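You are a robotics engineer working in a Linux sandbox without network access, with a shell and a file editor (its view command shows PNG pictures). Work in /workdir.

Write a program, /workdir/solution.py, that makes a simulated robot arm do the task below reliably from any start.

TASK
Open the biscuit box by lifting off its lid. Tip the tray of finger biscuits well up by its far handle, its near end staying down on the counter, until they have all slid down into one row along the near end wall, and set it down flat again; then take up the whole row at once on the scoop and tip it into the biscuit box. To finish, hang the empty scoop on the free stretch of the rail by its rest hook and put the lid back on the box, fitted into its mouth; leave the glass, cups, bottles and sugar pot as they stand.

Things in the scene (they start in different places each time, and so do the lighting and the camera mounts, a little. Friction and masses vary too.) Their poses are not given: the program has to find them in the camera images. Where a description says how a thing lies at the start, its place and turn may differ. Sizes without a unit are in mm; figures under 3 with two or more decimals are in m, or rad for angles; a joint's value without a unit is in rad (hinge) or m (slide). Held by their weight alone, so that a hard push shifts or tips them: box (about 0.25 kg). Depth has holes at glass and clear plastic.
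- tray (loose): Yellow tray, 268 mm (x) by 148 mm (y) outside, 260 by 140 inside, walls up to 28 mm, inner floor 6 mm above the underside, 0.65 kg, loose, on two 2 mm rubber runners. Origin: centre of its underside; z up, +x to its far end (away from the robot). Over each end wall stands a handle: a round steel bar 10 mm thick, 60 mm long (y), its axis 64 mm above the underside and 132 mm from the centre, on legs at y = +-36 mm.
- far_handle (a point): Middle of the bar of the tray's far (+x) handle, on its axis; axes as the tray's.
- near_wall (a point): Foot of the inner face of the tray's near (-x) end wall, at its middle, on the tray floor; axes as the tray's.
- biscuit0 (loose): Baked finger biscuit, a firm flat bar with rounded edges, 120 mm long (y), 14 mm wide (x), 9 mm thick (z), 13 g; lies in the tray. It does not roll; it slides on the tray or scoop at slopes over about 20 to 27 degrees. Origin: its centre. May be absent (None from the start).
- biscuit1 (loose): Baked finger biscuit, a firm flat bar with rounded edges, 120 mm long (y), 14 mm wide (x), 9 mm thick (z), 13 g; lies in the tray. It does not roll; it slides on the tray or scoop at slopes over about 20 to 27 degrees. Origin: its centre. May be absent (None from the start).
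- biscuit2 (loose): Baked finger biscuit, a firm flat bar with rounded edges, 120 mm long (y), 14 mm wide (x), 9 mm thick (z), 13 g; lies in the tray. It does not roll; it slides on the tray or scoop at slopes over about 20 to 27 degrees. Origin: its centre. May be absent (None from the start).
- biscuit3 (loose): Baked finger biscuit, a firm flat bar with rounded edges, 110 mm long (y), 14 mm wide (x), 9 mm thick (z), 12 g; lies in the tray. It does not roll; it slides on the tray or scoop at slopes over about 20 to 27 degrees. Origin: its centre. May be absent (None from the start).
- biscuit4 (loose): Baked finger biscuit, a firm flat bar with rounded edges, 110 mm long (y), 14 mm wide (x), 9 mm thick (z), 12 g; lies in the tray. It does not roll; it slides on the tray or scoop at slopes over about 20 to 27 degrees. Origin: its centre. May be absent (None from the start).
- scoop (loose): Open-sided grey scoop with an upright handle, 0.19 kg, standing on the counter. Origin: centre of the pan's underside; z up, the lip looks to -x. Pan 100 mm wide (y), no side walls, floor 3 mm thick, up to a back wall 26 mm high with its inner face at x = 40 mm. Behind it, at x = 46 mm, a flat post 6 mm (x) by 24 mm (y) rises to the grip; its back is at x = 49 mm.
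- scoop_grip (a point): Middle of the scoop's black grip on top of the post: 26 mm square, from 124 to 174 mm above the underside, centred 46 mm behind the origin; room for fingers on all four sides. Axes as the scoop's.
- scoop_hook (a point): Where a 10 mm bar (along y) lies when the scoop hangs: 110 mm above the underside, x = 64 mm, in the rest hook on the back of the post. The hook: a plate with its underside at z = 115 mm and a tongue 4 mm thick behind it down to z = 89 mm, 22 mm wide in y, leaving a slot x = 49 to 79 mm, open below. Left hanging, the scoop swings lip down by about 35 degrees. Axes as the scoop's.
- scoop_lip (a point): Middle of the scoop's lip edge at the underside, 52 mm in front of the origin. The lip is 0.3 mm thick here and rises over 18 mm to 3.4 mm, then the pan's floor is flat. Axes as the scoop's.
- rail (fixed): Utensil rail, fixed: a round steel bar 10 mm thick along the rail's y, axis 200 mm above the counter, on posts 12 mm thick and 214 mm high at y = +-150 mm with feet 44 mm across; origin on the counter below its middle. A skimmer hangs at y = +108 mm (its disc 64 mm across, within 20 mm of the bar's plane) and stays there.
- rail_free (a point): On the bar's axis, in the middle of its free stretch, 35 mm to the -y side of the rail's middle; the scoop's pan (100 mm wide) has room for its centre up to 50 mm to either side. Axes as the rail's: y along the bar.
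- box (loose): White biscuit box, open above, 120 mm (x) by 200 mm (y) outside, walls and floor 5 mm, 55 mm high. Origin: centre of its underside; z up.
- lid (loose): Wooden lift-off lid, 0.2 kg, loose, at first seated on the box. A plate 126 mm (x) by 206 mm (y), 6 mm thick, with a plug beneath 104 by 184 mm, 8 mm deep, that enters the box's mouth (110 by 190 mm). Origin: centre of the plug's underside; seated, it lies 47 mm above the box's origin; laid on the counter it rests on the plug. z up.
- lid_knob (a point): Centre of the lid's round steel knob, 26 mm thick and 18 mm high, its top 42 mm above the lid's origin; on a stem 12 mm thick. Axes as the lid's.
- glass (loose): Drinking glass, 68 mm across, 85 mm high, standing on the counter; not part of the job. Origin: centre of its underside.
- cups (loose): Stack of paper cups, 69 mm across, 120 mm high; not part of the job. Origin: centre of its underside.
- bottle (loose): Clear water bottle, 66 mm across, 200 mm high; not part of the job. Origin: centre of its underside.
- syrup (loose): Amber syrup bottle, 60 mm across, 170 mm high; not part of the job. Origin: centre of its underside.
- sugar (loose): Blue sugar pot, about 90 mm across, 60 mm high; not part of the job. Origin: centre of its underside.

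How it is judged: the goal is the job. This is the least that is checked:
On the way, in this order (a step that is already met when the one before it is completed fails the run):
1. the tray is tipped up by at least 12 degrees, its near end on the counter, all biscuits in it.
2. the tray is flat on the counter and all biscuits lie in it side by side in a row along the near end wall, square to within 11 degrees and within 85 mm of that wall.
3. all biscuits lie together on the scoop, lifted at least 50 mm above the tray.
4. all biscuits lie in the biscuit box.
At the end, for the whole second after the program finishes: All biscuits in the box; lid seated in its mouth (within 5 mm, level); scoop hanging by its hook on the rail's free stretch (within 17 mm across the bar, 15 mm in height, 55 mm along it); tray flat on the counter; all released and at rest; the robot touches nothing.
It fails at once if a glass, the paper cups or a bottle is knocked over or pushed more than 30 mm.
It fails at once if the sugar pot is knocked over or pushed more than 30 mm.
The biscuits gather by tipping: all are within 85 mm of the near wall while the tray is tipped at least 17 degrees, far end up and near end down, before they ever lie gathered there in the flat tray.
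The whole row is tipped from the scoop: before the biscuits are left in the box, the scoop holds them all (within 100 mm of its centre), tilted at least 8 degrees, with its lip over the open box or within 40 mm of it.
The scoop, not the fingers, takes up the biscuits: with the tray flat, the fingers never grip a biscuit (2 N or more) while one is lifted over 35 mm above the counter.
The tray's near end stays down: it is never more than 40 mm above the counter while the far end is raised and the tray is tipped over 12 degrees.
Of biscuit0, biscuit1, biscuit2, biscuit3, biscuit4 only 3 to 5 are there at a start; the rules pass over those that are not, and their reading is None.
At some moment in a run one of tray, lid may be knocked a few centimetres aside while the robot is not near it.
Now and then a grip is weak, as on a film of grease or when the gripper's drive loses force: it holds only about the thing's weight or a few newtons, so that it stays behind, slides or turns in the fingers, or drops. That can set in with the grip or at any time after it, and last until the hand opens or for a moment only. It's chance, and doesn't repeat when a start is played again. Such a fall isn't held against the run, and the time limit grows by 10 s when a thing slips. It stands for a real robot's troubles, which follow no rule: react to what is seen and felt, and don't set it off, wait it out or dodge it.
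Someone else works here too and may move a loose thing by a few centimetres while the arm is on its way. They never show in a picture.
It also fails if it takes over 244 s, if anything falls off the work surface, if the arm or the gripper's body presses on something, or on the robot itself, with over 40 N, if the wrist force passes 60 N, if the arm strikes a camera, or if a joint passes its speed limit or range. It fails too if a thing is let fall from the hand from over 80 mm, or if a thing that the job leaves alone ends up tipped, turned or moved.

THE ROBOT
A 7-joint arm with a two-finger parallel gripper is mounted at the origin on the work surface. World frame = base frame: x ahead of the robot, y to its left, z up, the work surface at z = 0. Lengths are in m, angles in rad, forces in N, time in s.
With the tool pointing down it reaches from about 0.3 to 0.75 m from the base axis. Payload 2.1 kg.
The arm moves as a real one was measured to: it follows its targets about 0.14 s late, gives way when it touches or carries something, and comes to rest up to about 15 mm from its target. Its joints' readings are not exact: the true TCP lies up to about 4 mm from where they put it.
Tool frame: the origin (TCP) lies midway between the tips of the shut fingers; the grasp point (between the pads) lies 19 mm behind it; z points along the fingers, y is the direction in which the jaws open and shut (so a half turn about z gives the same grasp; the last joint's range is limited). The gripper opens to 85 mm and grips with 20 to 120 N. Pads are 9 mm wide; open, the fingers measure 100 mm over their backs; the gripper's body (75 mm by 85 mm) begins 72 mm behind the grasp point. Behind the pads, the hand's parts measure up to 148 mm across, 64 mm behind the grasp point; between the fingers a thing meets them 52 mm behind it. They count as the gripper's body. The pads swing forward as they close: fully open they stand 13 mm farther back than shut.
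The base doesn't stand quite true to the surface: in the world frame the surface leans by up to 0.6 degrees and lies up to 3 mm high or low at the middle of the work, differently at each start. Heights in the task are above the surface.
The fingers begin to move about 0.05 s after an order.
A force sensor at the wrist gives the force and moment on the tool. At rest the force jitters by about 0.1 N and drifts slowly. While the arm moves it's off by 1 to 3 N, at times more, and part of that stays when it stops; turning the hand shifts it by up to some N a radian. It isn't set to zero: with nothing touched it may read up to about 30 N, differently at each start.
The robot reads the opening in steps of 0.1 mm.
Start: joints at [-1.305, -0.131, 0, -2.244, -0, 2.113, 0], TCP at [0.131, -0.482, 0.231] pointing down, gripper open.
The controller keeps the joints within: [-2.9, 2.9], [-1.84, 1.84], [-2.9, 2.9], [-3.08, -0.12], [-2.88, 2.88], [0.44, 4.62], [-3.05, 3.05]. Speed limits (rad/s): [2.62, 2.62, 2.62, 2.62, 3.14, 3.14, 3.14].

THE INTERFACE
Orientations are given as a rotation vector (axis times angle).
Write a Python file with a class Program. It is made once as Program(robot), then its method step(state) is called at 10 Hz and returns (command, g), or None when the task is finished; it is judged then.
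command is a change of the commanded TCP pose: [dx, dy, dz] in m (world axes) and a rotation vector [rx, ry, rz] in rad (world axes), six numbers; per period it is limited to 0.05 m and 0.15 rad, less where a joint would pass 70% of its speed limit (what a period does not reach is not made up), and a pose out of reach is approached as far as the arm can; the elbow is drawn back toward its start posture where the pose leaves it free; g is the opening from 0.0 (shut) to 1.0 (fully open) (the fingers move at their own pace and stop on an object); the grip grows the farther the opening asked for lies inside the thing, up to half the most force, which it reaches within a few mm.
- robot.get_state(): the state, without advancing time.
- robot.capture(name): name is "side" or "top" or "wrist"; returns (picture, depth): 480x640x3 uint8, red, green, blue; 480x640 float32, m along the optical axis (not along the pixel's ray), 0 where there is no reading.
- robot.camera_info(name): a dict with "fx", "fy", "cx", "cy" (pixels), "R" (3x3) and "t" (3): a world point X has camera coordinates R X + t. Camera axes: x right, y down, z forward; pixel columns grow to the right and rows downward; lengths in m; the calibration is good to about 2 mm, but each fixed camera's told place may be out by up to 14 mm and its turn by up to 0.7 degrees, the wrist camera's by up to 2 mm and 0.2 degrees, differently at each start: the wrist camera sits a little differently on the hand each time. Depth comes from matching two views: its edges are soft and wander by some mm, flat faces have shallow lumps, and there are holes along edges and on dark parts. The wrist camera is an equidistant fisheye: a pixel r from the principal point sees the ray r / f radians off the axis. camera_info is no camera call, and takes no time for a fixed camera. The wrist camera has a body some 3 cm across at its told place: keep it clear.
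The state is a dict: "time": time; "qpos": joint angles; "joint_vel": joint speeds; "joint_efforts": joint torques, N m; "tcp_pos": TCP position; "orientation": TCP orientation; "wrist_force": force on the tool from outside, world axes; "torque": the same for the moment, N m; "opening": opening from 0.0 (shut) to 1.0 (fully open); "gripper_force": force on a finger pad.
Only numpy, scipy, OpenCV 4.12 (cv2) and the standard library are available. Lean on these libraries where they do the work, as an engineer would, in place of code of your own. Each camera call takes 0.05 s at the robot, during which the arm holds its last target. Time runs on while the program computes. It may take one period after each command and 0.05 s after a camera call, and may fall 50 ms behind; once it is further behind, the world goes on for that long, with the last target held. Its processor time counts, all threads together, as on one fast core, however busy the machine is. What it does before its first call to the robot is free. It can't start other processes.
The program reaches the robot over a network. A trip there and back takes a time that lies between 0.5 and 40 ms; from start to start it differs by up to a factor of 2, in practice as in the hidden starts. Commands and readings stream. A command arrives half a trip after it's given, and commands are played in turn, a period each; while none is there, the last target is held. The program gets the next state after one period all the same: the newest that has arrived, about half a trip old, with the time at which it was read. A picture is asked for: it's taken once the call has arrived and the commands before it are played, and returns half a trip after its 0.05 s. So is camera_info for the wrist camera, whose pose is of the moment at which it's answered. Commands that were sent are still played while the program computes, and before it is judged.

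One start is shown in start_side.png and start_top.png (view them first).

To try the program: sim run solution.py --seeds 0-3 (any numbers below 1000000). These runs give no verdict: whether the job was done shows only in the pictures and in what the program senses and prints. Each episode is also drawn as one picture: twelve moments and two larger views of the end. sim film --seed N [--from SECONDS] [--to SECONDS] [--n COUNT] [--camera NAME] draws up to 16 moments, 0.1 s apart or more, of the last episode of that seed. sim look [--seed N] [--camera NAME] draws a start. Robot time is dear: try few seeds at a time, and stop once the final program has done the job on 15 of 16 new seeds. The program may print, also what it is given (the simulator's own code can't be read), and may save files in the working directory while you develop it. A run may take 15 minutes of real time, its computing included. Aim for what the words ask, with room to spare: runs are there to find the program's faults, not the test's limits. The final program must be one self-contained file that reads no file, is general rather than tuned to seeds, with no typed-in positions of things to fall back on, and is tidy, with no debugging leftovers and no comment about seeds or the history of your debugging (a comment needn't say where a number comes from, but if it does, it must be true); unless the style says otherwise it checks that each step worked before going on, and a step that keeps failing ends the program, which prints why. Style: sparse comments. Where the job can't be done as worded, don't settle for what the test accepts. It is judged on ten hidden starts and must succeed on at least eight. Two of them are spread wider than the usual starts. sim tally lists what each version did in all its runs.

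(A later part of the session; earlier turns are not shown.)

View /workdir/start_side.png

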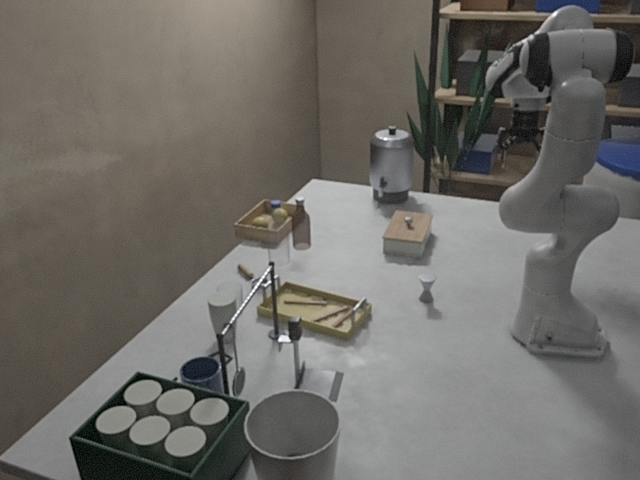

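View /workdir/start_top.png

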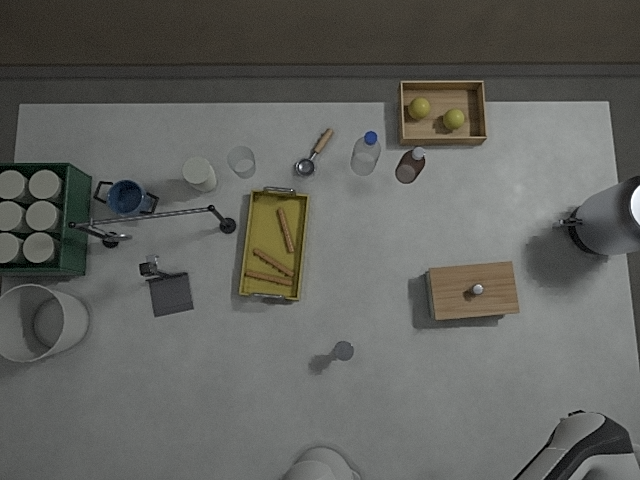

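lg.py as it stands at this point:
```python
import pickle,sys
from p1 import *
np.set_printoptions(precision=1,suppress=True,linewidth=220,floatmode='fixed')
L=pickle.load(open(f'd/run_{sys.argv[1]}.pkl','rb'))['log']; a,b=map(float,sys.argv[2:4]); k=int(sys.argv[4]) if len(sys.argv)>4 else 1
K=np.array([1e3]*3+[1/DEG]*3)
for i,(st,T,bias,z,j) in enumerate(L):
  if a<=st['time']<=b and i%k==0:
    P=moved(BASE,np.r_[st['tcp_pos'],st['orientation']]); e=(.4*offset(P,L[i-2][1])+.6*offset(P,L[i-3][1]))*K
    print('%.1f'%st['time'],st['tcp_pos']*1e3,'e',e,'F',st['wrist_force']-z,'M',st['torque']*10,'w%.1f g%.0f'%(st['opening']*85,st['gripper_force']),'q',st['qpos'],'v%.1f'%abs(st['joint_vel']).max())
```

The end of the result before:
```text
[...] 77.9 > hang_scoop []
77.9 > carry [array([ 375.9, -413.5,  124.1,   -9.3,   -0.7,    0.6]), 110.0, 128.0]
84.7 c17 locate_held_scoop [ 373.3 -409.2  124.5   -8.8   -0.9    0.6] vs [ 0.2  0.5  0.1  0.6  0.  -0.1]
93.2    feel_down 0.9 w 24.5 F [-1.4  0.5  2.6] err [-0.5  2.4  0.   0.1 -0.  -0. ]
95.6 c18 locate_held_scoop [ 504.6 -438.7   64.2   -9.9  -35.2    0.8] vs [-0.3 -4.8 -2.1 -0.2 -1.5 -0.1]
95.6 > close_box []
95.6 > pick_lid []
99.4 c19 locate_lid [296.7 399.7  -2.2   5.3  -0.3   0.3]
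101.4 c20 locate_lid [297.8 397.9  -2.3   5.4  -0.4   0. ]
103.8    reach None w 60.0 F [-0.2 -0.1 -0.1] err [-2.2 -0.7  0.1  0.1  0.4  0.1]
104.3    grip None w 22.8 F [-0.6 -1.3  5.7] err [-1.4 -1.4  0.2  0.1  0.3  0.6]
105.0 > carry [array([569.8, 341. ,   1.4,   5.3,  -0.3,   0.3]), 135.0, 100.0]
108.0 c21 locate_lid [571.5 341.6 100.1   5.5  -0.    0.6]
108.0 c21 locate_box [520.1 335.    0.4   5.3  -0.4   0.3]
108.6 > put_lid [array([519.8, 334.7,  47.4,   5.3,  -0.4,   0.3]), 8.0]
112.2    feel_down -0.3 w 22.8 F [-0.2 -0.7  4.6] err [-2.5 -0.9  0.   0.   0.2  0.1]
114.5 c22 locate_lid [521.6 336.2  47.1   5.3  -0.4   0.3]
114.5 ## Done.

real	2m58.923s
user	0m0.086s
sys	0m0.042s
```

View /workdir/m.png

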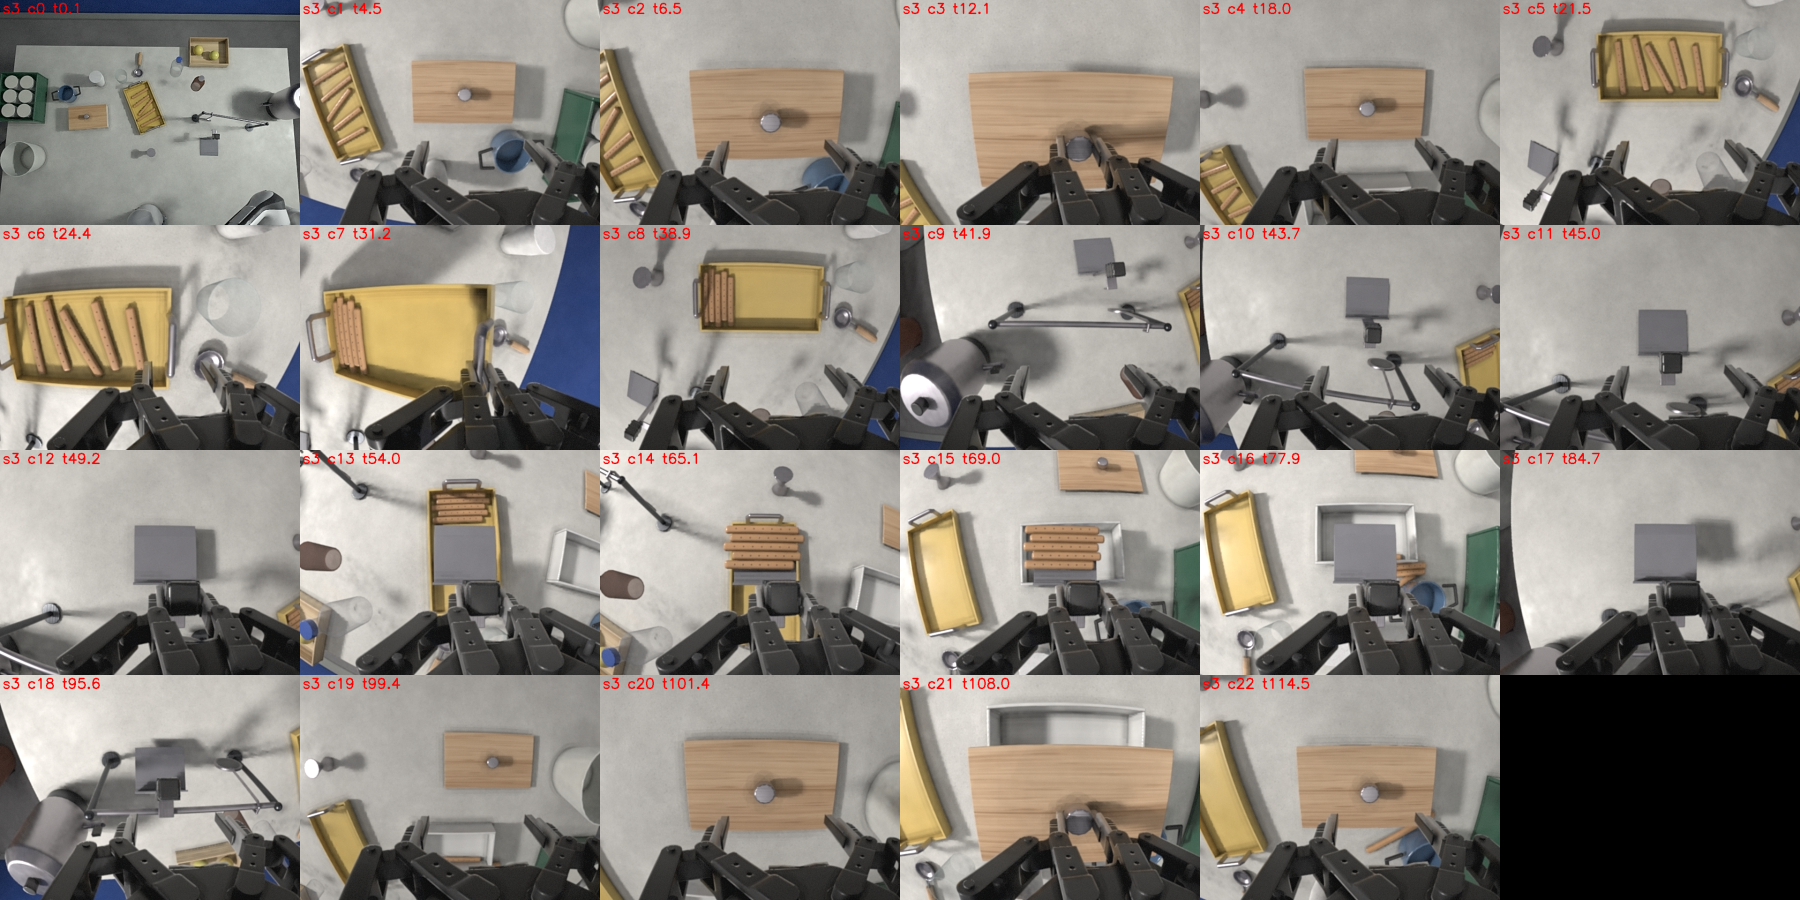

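```bash
cd /workdir; python3 lg.py 3 54 79 3; sim film --seed 3 --from 68 --to 77 --n 16 --camera wrist;  sim film --seed 2 --from 68 --to 77 --n 16 --camera wrist
```

```text
54.3 [648.0  57.3 238.9] e [-3.9  0.6  0.9  0.6  0.0  0.5] F [0.2 0.4 0.6] M [ 2.2 -5.6  0.1] w24.6 g59 q [ 0.1  0.7  0.1 -1.1 -0.1  1.4 -0.2] v0.1
54.6 [644.0  56.3 229.3] e [-11.3  -2.8   2.2   0.6  -0.1   0.1] F [ 0.2 -0.0  0.2] M [ 2.1 -5.9  0.0] w24.6 g59 q [ 0.1  0.6  0.1 -1.2 -0.1  1.5 -0.2] v0.6
54.9 [629.4  52.9 218.3] e [ 1.4 -0.1 -2.0  0.4 -0.2 -0.0] F [-0.3  0.6  1.4] M [ 1.8 -4.8 -0.0] w24.6 g59 q [ 0.1  0.5  0.1 -1.3 -0.1  1.6 -0.2] v0.4
55.2 [623.5  51.3 181.9] e [ 7.6  1.8 -1.0  0.1 -0.3 -0.0] F [ 0.3 -0.0 -0.0] M [ 1.9 -5.3  0.0] w24.6 g59 q [ 0.1  0.5  0.1 -1.4 -0.1  1.7 -0.2] v0.3
55.5 [622.6  51.1 168.3] e [ 8.6  2.2 -3.2 -0.1 -0.2  0.1] F [-0.4 -0.2  0.0] M [ 1.8 -5.3 -0.0] w24.6 g59 q [ 0.1  0.5  0.0 -1.5 -0.1  1.7 -0.2] v0.0
55.8 [626.1  52.4 161.7] e [ 5.3  1.1 -1.4 -0.1  0.1  0.0] F [-0.3 -0.1  0.1] M [ 1.7 -5.0 -0.0] w24.6 g59 q [ 0.1  0.5  0.0 -1.5 -0.1  1.8 -0.2] v0.1
56.1 [631.0  53.9 152.6] e [ 0.4 -0.4  1.6 -0.0 -0.0 -0.1] F [-0.0 -0.2 -0.0] M [ 1.8 -5.3 -0.0] w24.6 g59 q [ 0.1  0.6  0.0 -1.4 -0.1  1.8 -0.2] v0.1
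56.4 [633.5  53.8 147.6] e [-2.1 -0.3  0.6  0.0 -0.0  0.0] F [ 0.1 -0.2  0.3] M [ 1.7 -5.3  0.0] w24.6 g59 q [ 0.1  0.6  0.0 -1.4 -0.1  1.8 -0.2] v0.0
56.7 [634.7  53.8 144.4] e [-3.3 -0.4 -2.2 -0.0  0.1  0.1] F [-0.0 -0.2  0.5] M [ 1.8 -5.2  0.1] w24.6 g59 q [ 0.1  0.6  0.0 -1.4 -0.1  1.8 -0.2] v0.0
57.0 [635.5  54.2 139.0] e [-4.1 -0.7 -2.7  0.0  0.1 -0.0] F [-0.3 -0.2  4.4] M [-0.9  0.9 -0.4] w24.6 g59 q [ 0.1  0.6  0.0 -1.4 -0.1  1.8 -0.2] v0.0
57.3 [635.4  54.3 138.8] e [-4.0 -0.8 -5.8  0.1  0.2 -0.0] F [1.2 0.7 7.0] M [ 0.6 -0.5 -0.4] w24.6 g60 q [ 0.1  0.6  0.0 -1.4 -0.1  1.8 -0.2] v0.0
57.6 [628.6  50.9 139.1] e [-6.1 -1.0  1.8  0.1  0.2 -0.1] F [1.3 0.8 5.1] M [ 0.8 -3.0 -0.1] w24.6 g60 q [ 0.1  0.6  0.0 -1.5 -0.1  1.8 -0.2] v0.2
57.9 [611.9  44.6 138.3] e [-0.6  0.9  4.4  0.2 -0.2 -0.1] F [0.9 0.3 4.0] M [ 0.2 -3.3  0.1] w24.6 g59 q [ 0.1  0.5  0.0 -1.6 -0.1  1.8 -0.2] v0.3
58.2 [598.3  40.6 138.2] e [ 1.8  0.4  5.3  0.2 -0.2 -0.1] F [0.6 0.4 4.0] M [ 0.2 -3.8  0.1] w24.6 g59 q [ 0.1  0.5 -0.0 -1.6 -0.1  1.9 -0.2] v0.2
58.5 [588.0  37.0 138.3] e [ 1.0 -0.4  5.6  0.1 -0.1 -0.0] F [0.9 0.3 3.4] M [ 0.5 -4.2  0.1] w24.6 g59 q [ 0.1  0.4 -0.0 -1.7 -0.1  1.9 -0.2] v0.2
58.8 [577.9  32.7 138.3] e [-0.1 -0.6  5.9  0.1 -0.0 -0.0] F [1.1 0.8 3.1] M [ 0.9 -4.4  0.1] w24.6 g59 q [ 0.1  0.4 -0.0 -1.7 -0.1  1.9 -0.3] v0.2
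59.1 [567.1  28.2 138.2] e [-0.4 -0.5  6.0  0.1 -0.0 -0.0] F [1.1 0.3 2.9] M [ 0.9 -5.1  0.2] w24.6 g59 q [ 0.1  0.4 -0.0 -1.8 -0.1  1.9 -0.3] v0.2
59.4 [560.2  25.7 138.1] e [ 1.0 -0.3  6.2  0.0 -0.0 -0.0] F [0.6 0.1 3.1] M [ 0.8 -4.9  0.0] w24.6 g59 q [ 0.1  0.4 -0.0 -1.8 -0.1  1.9 -0.3] v0.1
59.7 [556.7  24.2 138.2] e [ 0.2 -0.4  6.1  0.0  0.0 -0.0] F [0.7 0.6 3.3] M [ 1.2 -5.2  0.0] w24.6 g59 q [ 0.1  0.3 -0.0 -1.8 -0.1  1.9 -0.3] v0.0
60.0 [553.1  22.3 138.1] e [-0.4 -0.2  6.4 -0.0 -0.0  0.0] F [0.6 0.4 3.2] M [ 1.0 -5.1  0.1] w24.6 g59 q [ 0.1  0.3 -0.0 -1.9 -0.1  1.9 -0.3] v0.1
60.3 [548.7  20.5 138.1] e [-0.1 -0.0  6.5 -0.1 -0.0  0.0] F [0.8 0.3 2.8] M [ 0.7 -5.5  0.1] w24.6 g59 q [ 0.1  0.3 -0.0 -1.9 -0.1  2.0 -0.3] v0.1
60.6 [546.4  19.9 138.8] e [-2.0 -1.1  5.7 -0.2  0.3 -0.0] F [1.8 0.9 3.2] M [ 2.2 -8.8  0.5] w24.6 g59 q [ 0.1  0.3 -0.0 -1.9 -0.1  2.0 -0.3] v0.1
60.9 [544.5  19.3 139.6] e [-4.3 -2.2  4.9 -0.2  0.6 -0.1] F [2.8 1.0 3.1] M [  4.6 -14.3   0.9] w24.6 g59 q [ 0.1  0.3 -0.0 -1.9 -0.1  2.0 -0.3] v0.0
61.2 [543.9  19.2 139.9] e [ 4.5  1.2 -1.2 -0.5  1.1 -0.1] F [3.3 0.4 1.0] M [  3.4 -20.1   2.2] w24.6 g59 q [ 0.1  0.3 -0.0 -1.9 -0.1  2.0 -0.3] v0.1
61.5 [542.6  20.3 137.2] e [12.2  2.7  2.1 -1.0  0.1  0.0] F [ 1.9  0.0 -0.4] M [  4.7 -16.5   0.1] w24.5 g59 q [ 0.1  0.3 -0.0 -1.8 -0.1  1.9 -0.3] v0.4
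61.8 [552.7  26.1 137.4] e [10.7  0.2  2.4 -1.4 -1.1 -0.2] F [-0.2  0.3 -0.4] M [ 2.9 -8.9 -0.0] w24.5 g59 q [ 0.1  0.4 -0.0 -1.7 -0.1  1.8 -0.3] v0.5
62.1 [566.8  30.7 137.5] e [ 3.8 -1.4  2.4 -0.7 -0.7 -0.2] F [-0.0 -0.1 -0.3] M [  3.3 -10.0   0.1] w24.5 g59 q [ 0.1  0.5 -0.0 -1.5 -0.1  1.7 -0.3] v0.4
62.4 [577.1  32.0 137.8] e [-3.0 -1.4  2.0 -0.2  0.1 -0.0] F [-0.1  0.1 -0.6] M [  3.8 -10.2   0.1] w24.5 g59 q [ 0.1  0.6 -0.0 -1.5 -0.1  1.6 -0.2] v0.1
62.7 [580.6  32.0 143.8] e [-1.7  0.6 -1.2  0.1  0.0  0.1] F [-0.2  0.0 -0.6] M [ 3.5 -9.9  0.1] w24.5 g59 q [ 0.1  0.6 -0.0 -1.4 -0.1  1.6 -0.2] v0.2
63.0 [588.4  35.6 150.7] e [ 1.1  1.2 -2.1  0.2  0.1 -0.1] F [-0.6 -0.2  0.2] M [  3.9 -10.0   0.1] w24.5 g59 q [ 0.1  0.6 -0.0 -1.4 -0.1  1.6 -0.2] v0.2
63.3 [592.5  36.8 154.8] e [-0.0  1.1  0.8  0.4 -0.2 -0.1] F [-0.1 -0.4 -1.4] M [  4.1 -10.6   0.1] w24.5 g59 q [ 0.1  0.6 -0.0 -1.3 -0.1  1.5 -0.2] v0.2
63.6 [597.4  38.1 193.4] e [-0.2  1.5 -0.4  0.7 -0.3  0.4] F [-0.6  0.2 -0.5] M [  3.8 -10.5   0.1] w24.5 g59 q [ 0.1  0.6 -0.0 -1.2 -0.1  1.4 -0.2] v0.5
63.9 [601.7  40.7 243.4] e [ 1.1  0.9 -4.8  0.8  0.1  0.9] F [ 0.5 -0.2  1.1] M [ 3.7 -9.6  0.1] w24.5 g59 q [ 0.1  0.6 -0.0 -1.1 -0.1  1.3 -0.2] v0.4
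64.2 [606.7  41.9 255.2] e [-1.7  0.5  0.5  0.6  0.3  0.5] F [ 0.5 -0.4  0.1] M [ 3.8 -9.9  0.1] w24.5 g59 q [ 0.1  0.7 -0.0 -1.0 -0.1  1.3 -0.2] v0.1
64.5 [607.4  41.7 249.1] e [-2.5  0.7  6.6  0.4 -0.2 -0.1] F [-0.1 -0.1 -0.5] M [  3.9 -10.1   0.0] w24.5 g59 q [ 0.1  0.7 -0.0 -1.0 -0.1  1.3 -0.3] v0.0
64.8 [608.2  41.5 253.0] e [-3.2  0.8  2.7  0.3 -0.0 -0.2] F [-0.4 -0.1 -0.3] M [  4.0 -10.1   0.1] w24.5 g59 q [ 0.1  0.7 -0.0 -1.0 -0.1  1.3 -0.3] v0.0
65.5 [608.5  41.5 254.0] e [-3.5  0.8  1.8  0.3  0.0 -0.2] F [-0.1 -0.2  0.0] M [  3.8 -10.0   0.1] w24.5 g59 q [ 0.1  0.7 -0.0 -1.0 -0.1  1.3 -0.3] v0.0
65.8 [607.7  42.8 250.5] e [-2.7 -0.4 -3.9  0.0 -0.2 -0.2] F [ 0.2  0.3 -0.2] M [  3.8 -10.0   0.0] w24.5 g59 q [ 0.1  0.7 -0.0 -1.0 -0.1  1.3 -0.3] v0.1
66.1 [606.6  45.8 240.9] e [-1.4  0.2  0.6 -0.4 -0.4 -0.5] F [-0.1 -0.2 -0.1] M [  2.9 -10.2   0.5] w24.5 g59 q [ 0.1  0.7 -0.0 -1.1 -0.1  1.3 -0.3] v0.1
66.4 [603.6  73.4 240.9] e [ 3.6  0.6  0.9 -0.5 -0.3 -0.6] F [ 0.4  0.3 -0.8] M [  2.6 -10.5   0.5] w24.5 g59 q [ 0.2  0.7 -0.0 -1.1 -0.1  1.3 -0.2] v0.3
66.7 [601.0 128.1 246.1] e [ 9.7 -2.7 -3.6 -0.4  0.3 -0.5] F [0.1 0.2 0.5] M [ 2.7 -9.7  0.2] w24.5 g59 q [ 0.2  0.7 -0.0 -1.0 -0.0  1.3 -0.1] v0.5
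67.0 [602.3 192.2 251.1] e [12.9 -2.0 -7.9 -0.1 -0.1 -0.4] F [-0.1 -0.1  0.2] M [ 2.4 -9.9  0.1] w24.5 g59 q [ 0.3  0.8  0.0 -0.8  0.0  1.2  0.1] v1.2
67.3 [603.1 253.7 240.0] e [16.6  1.6  3.9  0.2  0.6 -0.6] F [-0.1  0.6 -0.1] M [  2.6 -10.1  -0.1] w24.5 g59 q [ 0.3  1.0  0.0 -0.6  0.0  1.1  0.2] v0.5
67.6 [594.3 298.3 236.3] e [29.2  9.7  8.1 -0.1  0.9 -0.5] F [ 0.7  0.4 -0.4] M [ 1.8 -9.0 -0.2] w24.5 g59 q [ 0.4  1.0  0.1 -0.5  0.0  1.1  0.3] v0.3
67.9 [590.9 323.3 236.4] e [34.6 14.5  8.4 -0.9  1.3 -0.2] F [-0.6  0.4  0.2] M [ 0.9 -7.6 -0.1] w24.5 g59 q [ 0.4  1.0  0.1 -0.5  0.0  1.2  0.4] v0.2
68.2 [593.7 329.1 225.7] e [32.1 13.3 19.2 -0.9  1.6  0.5] F [-0.4  0.6 -0.4] M [ 0.5 -8.3  0.2] w24.5 g59 q [ 0.4  1.0  0.2 -0.6  0.0  1.2  0.4] v0.1
68.5 [590.4 324.8 227.8] e [35.4 17.6 17.0 -0.2  1.1  0.6] F [ 0.2  0.1 -0.5] M [ 0.8 -9.0  0.1] w24.5 g59 q [ 0.4  1.0  0.2 -0.6  0.0  1.2  0.4] v0.1
68.8 [586.6 323.6 233.7] e [39.2 18.8 11.2  0.1  0.9  0.5] F [0.3 0.4 0.1] M [ 1.3 -8.7  0.0] w24.5 g59 q [ 0.4  1.0  0.2 -0.6 -0.0  1.2  0.4] v0.0
69.3 [585.7 323.4 232.9] e [39.8 19.1 11.2  0.2  0.7  0.4] F [ 0.2 -0.3  0.1] M [ 1.1 -9.3  0.2] w24.5 g59 q [ 0.4  1.0  0.2 -0.6 -0.0  1.2  0.4] v0.0
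69.6 [587.8 323.9 222.3] e [32.1 19.3  2.2  0.6 -0.3  0.6] F [-0.8 -0.9  1.2] M [ 0.6 -8.8  0.3] w24.5 g59 q [ 0.4  1.0  0.2 -0.5 -0.0  1.2  0.4] v0.2
69.9 [594.9 332.9 197.8] e [19.0 11.1  5.7  0.5 -0.4  0.7] F [ 0.2  0.3 -0.8] M [ 1.0 -9.5  0.0] w24.5 g59 q [ 0.4  1.1  0.2 -0.5 -0.0  1.2  0.4] v0.1
70.2 [599.7 338.7 198.3] e [13.8  5.4  4.0 -0.2  0.7  0.6] F [0.4 0.0 0.1] M [ 0.6 -8.8  0.0] w24.5 g59 q [ 0.4  1.1  0.2 -0.5 -0.0  1.2  0.4] v0.0
70.5 [600.9 339.1 200.3] e [12.6  5.0  2.0 -0.5  1.0  0.2] F [ 0.1 -0.2 -0.0] M [ 0.4 -8.5  0.0] w24.5 g59 q [ 0.4  1.1  0.2 -0.5 -0.0  1.2  0.4] v0.0
70.8 [601.1 338.5 199.3] e [12.4  5.6  3.0 -0.5  0.9  0.0] F [-0.2 -0.0  0.1] M [ 0.4 -8.5  0.1] w24.5 g59 q [ 0.4  1.1  0.2 -0.5 -0.0  1.2  0.4] v0.0
71.1 [601.0 337.8 197.2] e [12.5  6.3  5.1 -0.4  0.8  0.1] F [ 0.1 -0.2  0.0] M [ 0.5 -8.6  0.1] w24.5 g59 q [ 0.4  1.1  0.2 -0.5 -0.0  1.2  0.4] v0.0
71.4 [601.0 337.8 197.1] e [12.5  6.3  5.2 -0.4  0.8  0.1] F [ 0.1 -0.2  0.0] M [ 0.5 -8.6  0.1] w24.5 g59 q [ 0.4  1.1  0.2 -0.5 -0.0  1.2  0.4] v0.0
71.7 [601.4 338.4 198.2] e [10.7  5.5  5.1 -0.4  0.3  0.1] F [ 0.2 -0.2 -0.1] M [ 0.3 -8.6  0.2] w24.5 g59 q [ 0.4  1.1  0.2 -0.5 -0.0  1.2  0.4] v0.0
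72.0 [600.8 341.6 213.5] e [ 5.9  1.8 -6.8 -0.0 -0.9 -0.5] F [-0.4 -0.3 -0.0] M [ 0.2 -7.2  0.1] w24.5 g59 q [ 0.4  1.1  0.2 -0.4 -0.0  1.2  0.4] v0.9
72.3 [610.0 351.1 216.8] e [-12.7  -8.6  -6.2   0.2  -1.3  -0.8] F [-0.5 -0.6 -1.1] M [ 0.4 -6.0  0.2] w24.5 g59 q [ 0.5  1.2  0.2 -0.2 -0.1  1.2  0.4] v0.2
72.6 [625.0 363.5 224.8] e [-40.8 -22.1 -11.6   0.8  -2.1  -1.1] F [ 0.4  0.4 -0.3] M [ 0.5 -4.2  0.1] w24.5 g59 q [ 0.5  1.2  0.2 -0.2 -0.1  1.2  0.4] v0.2
72.9 [639.2 380.1 234.1] e [-70.4 -40.2 -21.1   1.7  -3.4  -0.7] F [-0.8 -0.4  0.2] M [ 0.6 -1.9  0.2] w24.5 g60 q [ 0.5  1.2  0.2 -0.1 -0.1  1.3  0.5] v0.2
73.2 [652.2 397.5 242.0] e [-99.8 -59.1 -32.2   3.0  -4.8  -0.2] F [ 0.3  0.1 -0.3] M [ 1.0 -0.0  0.2] w24.5 g60 q [ 0.5  1.2  0.2 -0.1 -0.2  1.3  0.5] v0.2
73.5 [663.0 414.2 249.1] e [-126.2  -77.2  -45.2    4.3   -6.0    0.5] F [ 0.3 -0.3  0.2] M [1.1 2.2 0.1] w24.5 g61 q [ 0.6  1.2  0.2 -0.1 -0.3  1.4  0.5] v0.3
73.8 [668.6 431.2 256.3] e [-144.6  -95.3  -59.0    5.0   -7.2    1.2] F [-0.0  0.0  0.0] M [1.4 3.6 0.2] w24.5 g61 q [ 0.6  1.2  0.2 -0.1 -0.4  1.4  0.5] v0.4
74.1 [671.4 446.0 257.1] e [-156.2 -111.0  -65.3    5.6   -7.8    1.7] F [-0.1  0.1  0.4] M [1.4 4.6 0.2] w24.5 g61 q [ 0.6  1.2  0.3 -0.1 -0.5  1.5  0.6] v0.6
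74.4 [675.4 460.7 251.7] e [-164.0 -125.9  -62.5    5.4   -7.1    1.7] F [-0.4 -0.4  0.5] M [1.4 5.5 0.1] w24.5 g61 q [ 0.6  1.2  0.5 -0.1 -0.7  1.5  0.6] v0.8
74.7 [679.4 473.3 252.0] e [-168.1 -138.6  -62.9    4.4   -5.4    1.2] F [-0.2  0.0  0.4] M [1.4 6.2 0.3] w24.5 g61 q [ 0.6  1.2  0.8 -0.1 -0.9  1.5  0.6] v0.7
75.0 [684.4 472.7 252.7] e [-173.1 -138.0  -63.7    3.5   -5.2    1.1] F [ 0.1 -0.4  0.2] M [0.5 6.2 0.2] w24.5 g61 q [ 0.6  1.3  1.0 -0.1 -1.1  1.5  0.6] v0.6
75.3 [686.7 471.8 255.8] e [-175.4 -137.1  -60.4    3.1   -5.0    1.1] F [ 0.3 -0.2  0.6] M [0.6 5.9 0.2] w24.5 g61 q [ 0.6  1.3  1.1 -0.1 -1.3  1.5  0.6] v0.4
75.6 [678.5 464.4 264.1] e [-167.2 -129.7  -49.8    3.7   -6.3    1.6] F [ 0.7 -0.7 -0.3] M [0.7 5.9 0.1] w24.5 g61 q [ 0.6  1.3  1.2 -0.1 -1.3  1.5  0.6] v0.3
75.9 [666.6 456.2 293.2] e [-155.3 -121.5  -62.2    4.2   -7.0    2.1] F [-0.5 -0.2  1.0] M [0.7 5.7 0.1] w24.5 g61 q [ 0.6  1.2  1.3 -0.1 -1.4  1.4  0.6] v0.2
76.2 [653.5 448.0 302.1] e [-134.7 -112.6  -66.9    4.2   -7.0    2.0] F [-0.2  0.4  2.2] M [0.6 4.0 0.1] w24.5 g61 q [ 0.6  1.2  1.3 -0.1 -1.4  1.4  0.6] v0.3
76.5 [613.6 408.7 275.8] e [-46.3 -69.0 -33.6   4.2  -5.3   0.9] F [ 1.7 -2.0  1.1] M [-1.4 -1.6  0.2] w24.5 g61 q [ 0.5  1.2  1.1 -0.2 -1.0  1.2  0.6] v1.8
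76.8 [568.2 375.1 231.1] e [ 49.6 -30.9  18.5   8.1  -1.2   0.8] F [-0.9 -1.8 -0.5] M [ 0.7 -3.4  0.6] w24.5 g61 q [ 0.5  1.2  0.6 -0.3 -0.5  1.1  0.6] v0.9
77.1 [582.0 358.0 233.4] e [ 45.4 -13.0  17.6   5.5   0.6   0.3] F [-0.3  0.9 -0.4] M [ 3.0 -5.2 -0.1] w24.5 g61 q [ 0.4  1.1  0.5 -0.4 -0.4  1.1  0.6] v0.8
77.4 [613.0 320.2 253.1] e [14.3 24.9 -2.0 -0.2  0.7  0.5] F [ 0.6 -1.8  0.9] M [-1.7 -6.7  0.6] w24.5 g61 q [ 0.3  1.0  0.3 -0.5 -0.2  1.2  0.4] v0.4
77.7 [612.5 325.8 245.6] e [14.9 19.3  5.5 -1.1  0.2  0.1] F [-0.4 -0.0 -0.0] M [ 0.3 -6.4 -0.0] w24.5 g61 q [ 0.4  1.0  0.3 -0.5 -0.1  1.2  0.4] v0.2
78.2 [609.9 333.2 243.6] e [17.4 11.8  9.3 -0.6  0.6 -0.3] F [ 0.5  0.0 -1.0] M [ 0.5 -7.1  0.0] w24.5 g61 q [ 0.4  1.0  0.2 -0.5 -0.1  1.2  0.4] v0.1
78.5 [602.2 330.0 284.8] e [25.2 15.1 14.0 -1.2  1.6 -0.5] F [ 0.5  0.5 -1.6] M [ 0.3 -6.5  0.1] w24.5 g61 q [ 0.4  0.9  0.2 -0.5 -0.0  1.2  0.4] v0.3
78.8 [581.3 320.5 345.4] e [46.1 24.6 17.1 -1.1  2.4 -0.6] F [-0.3 -0.2  1.9] M [-0.4 -4.2  0.2] w24.5 g61 q [ 0.4  0.8  0.2 -0.5 -0.0  1.1  0.4] v0.2
picture: /workdir/pics/part_0_3.png
picture: /workdir/pics/part_1_2.png
```

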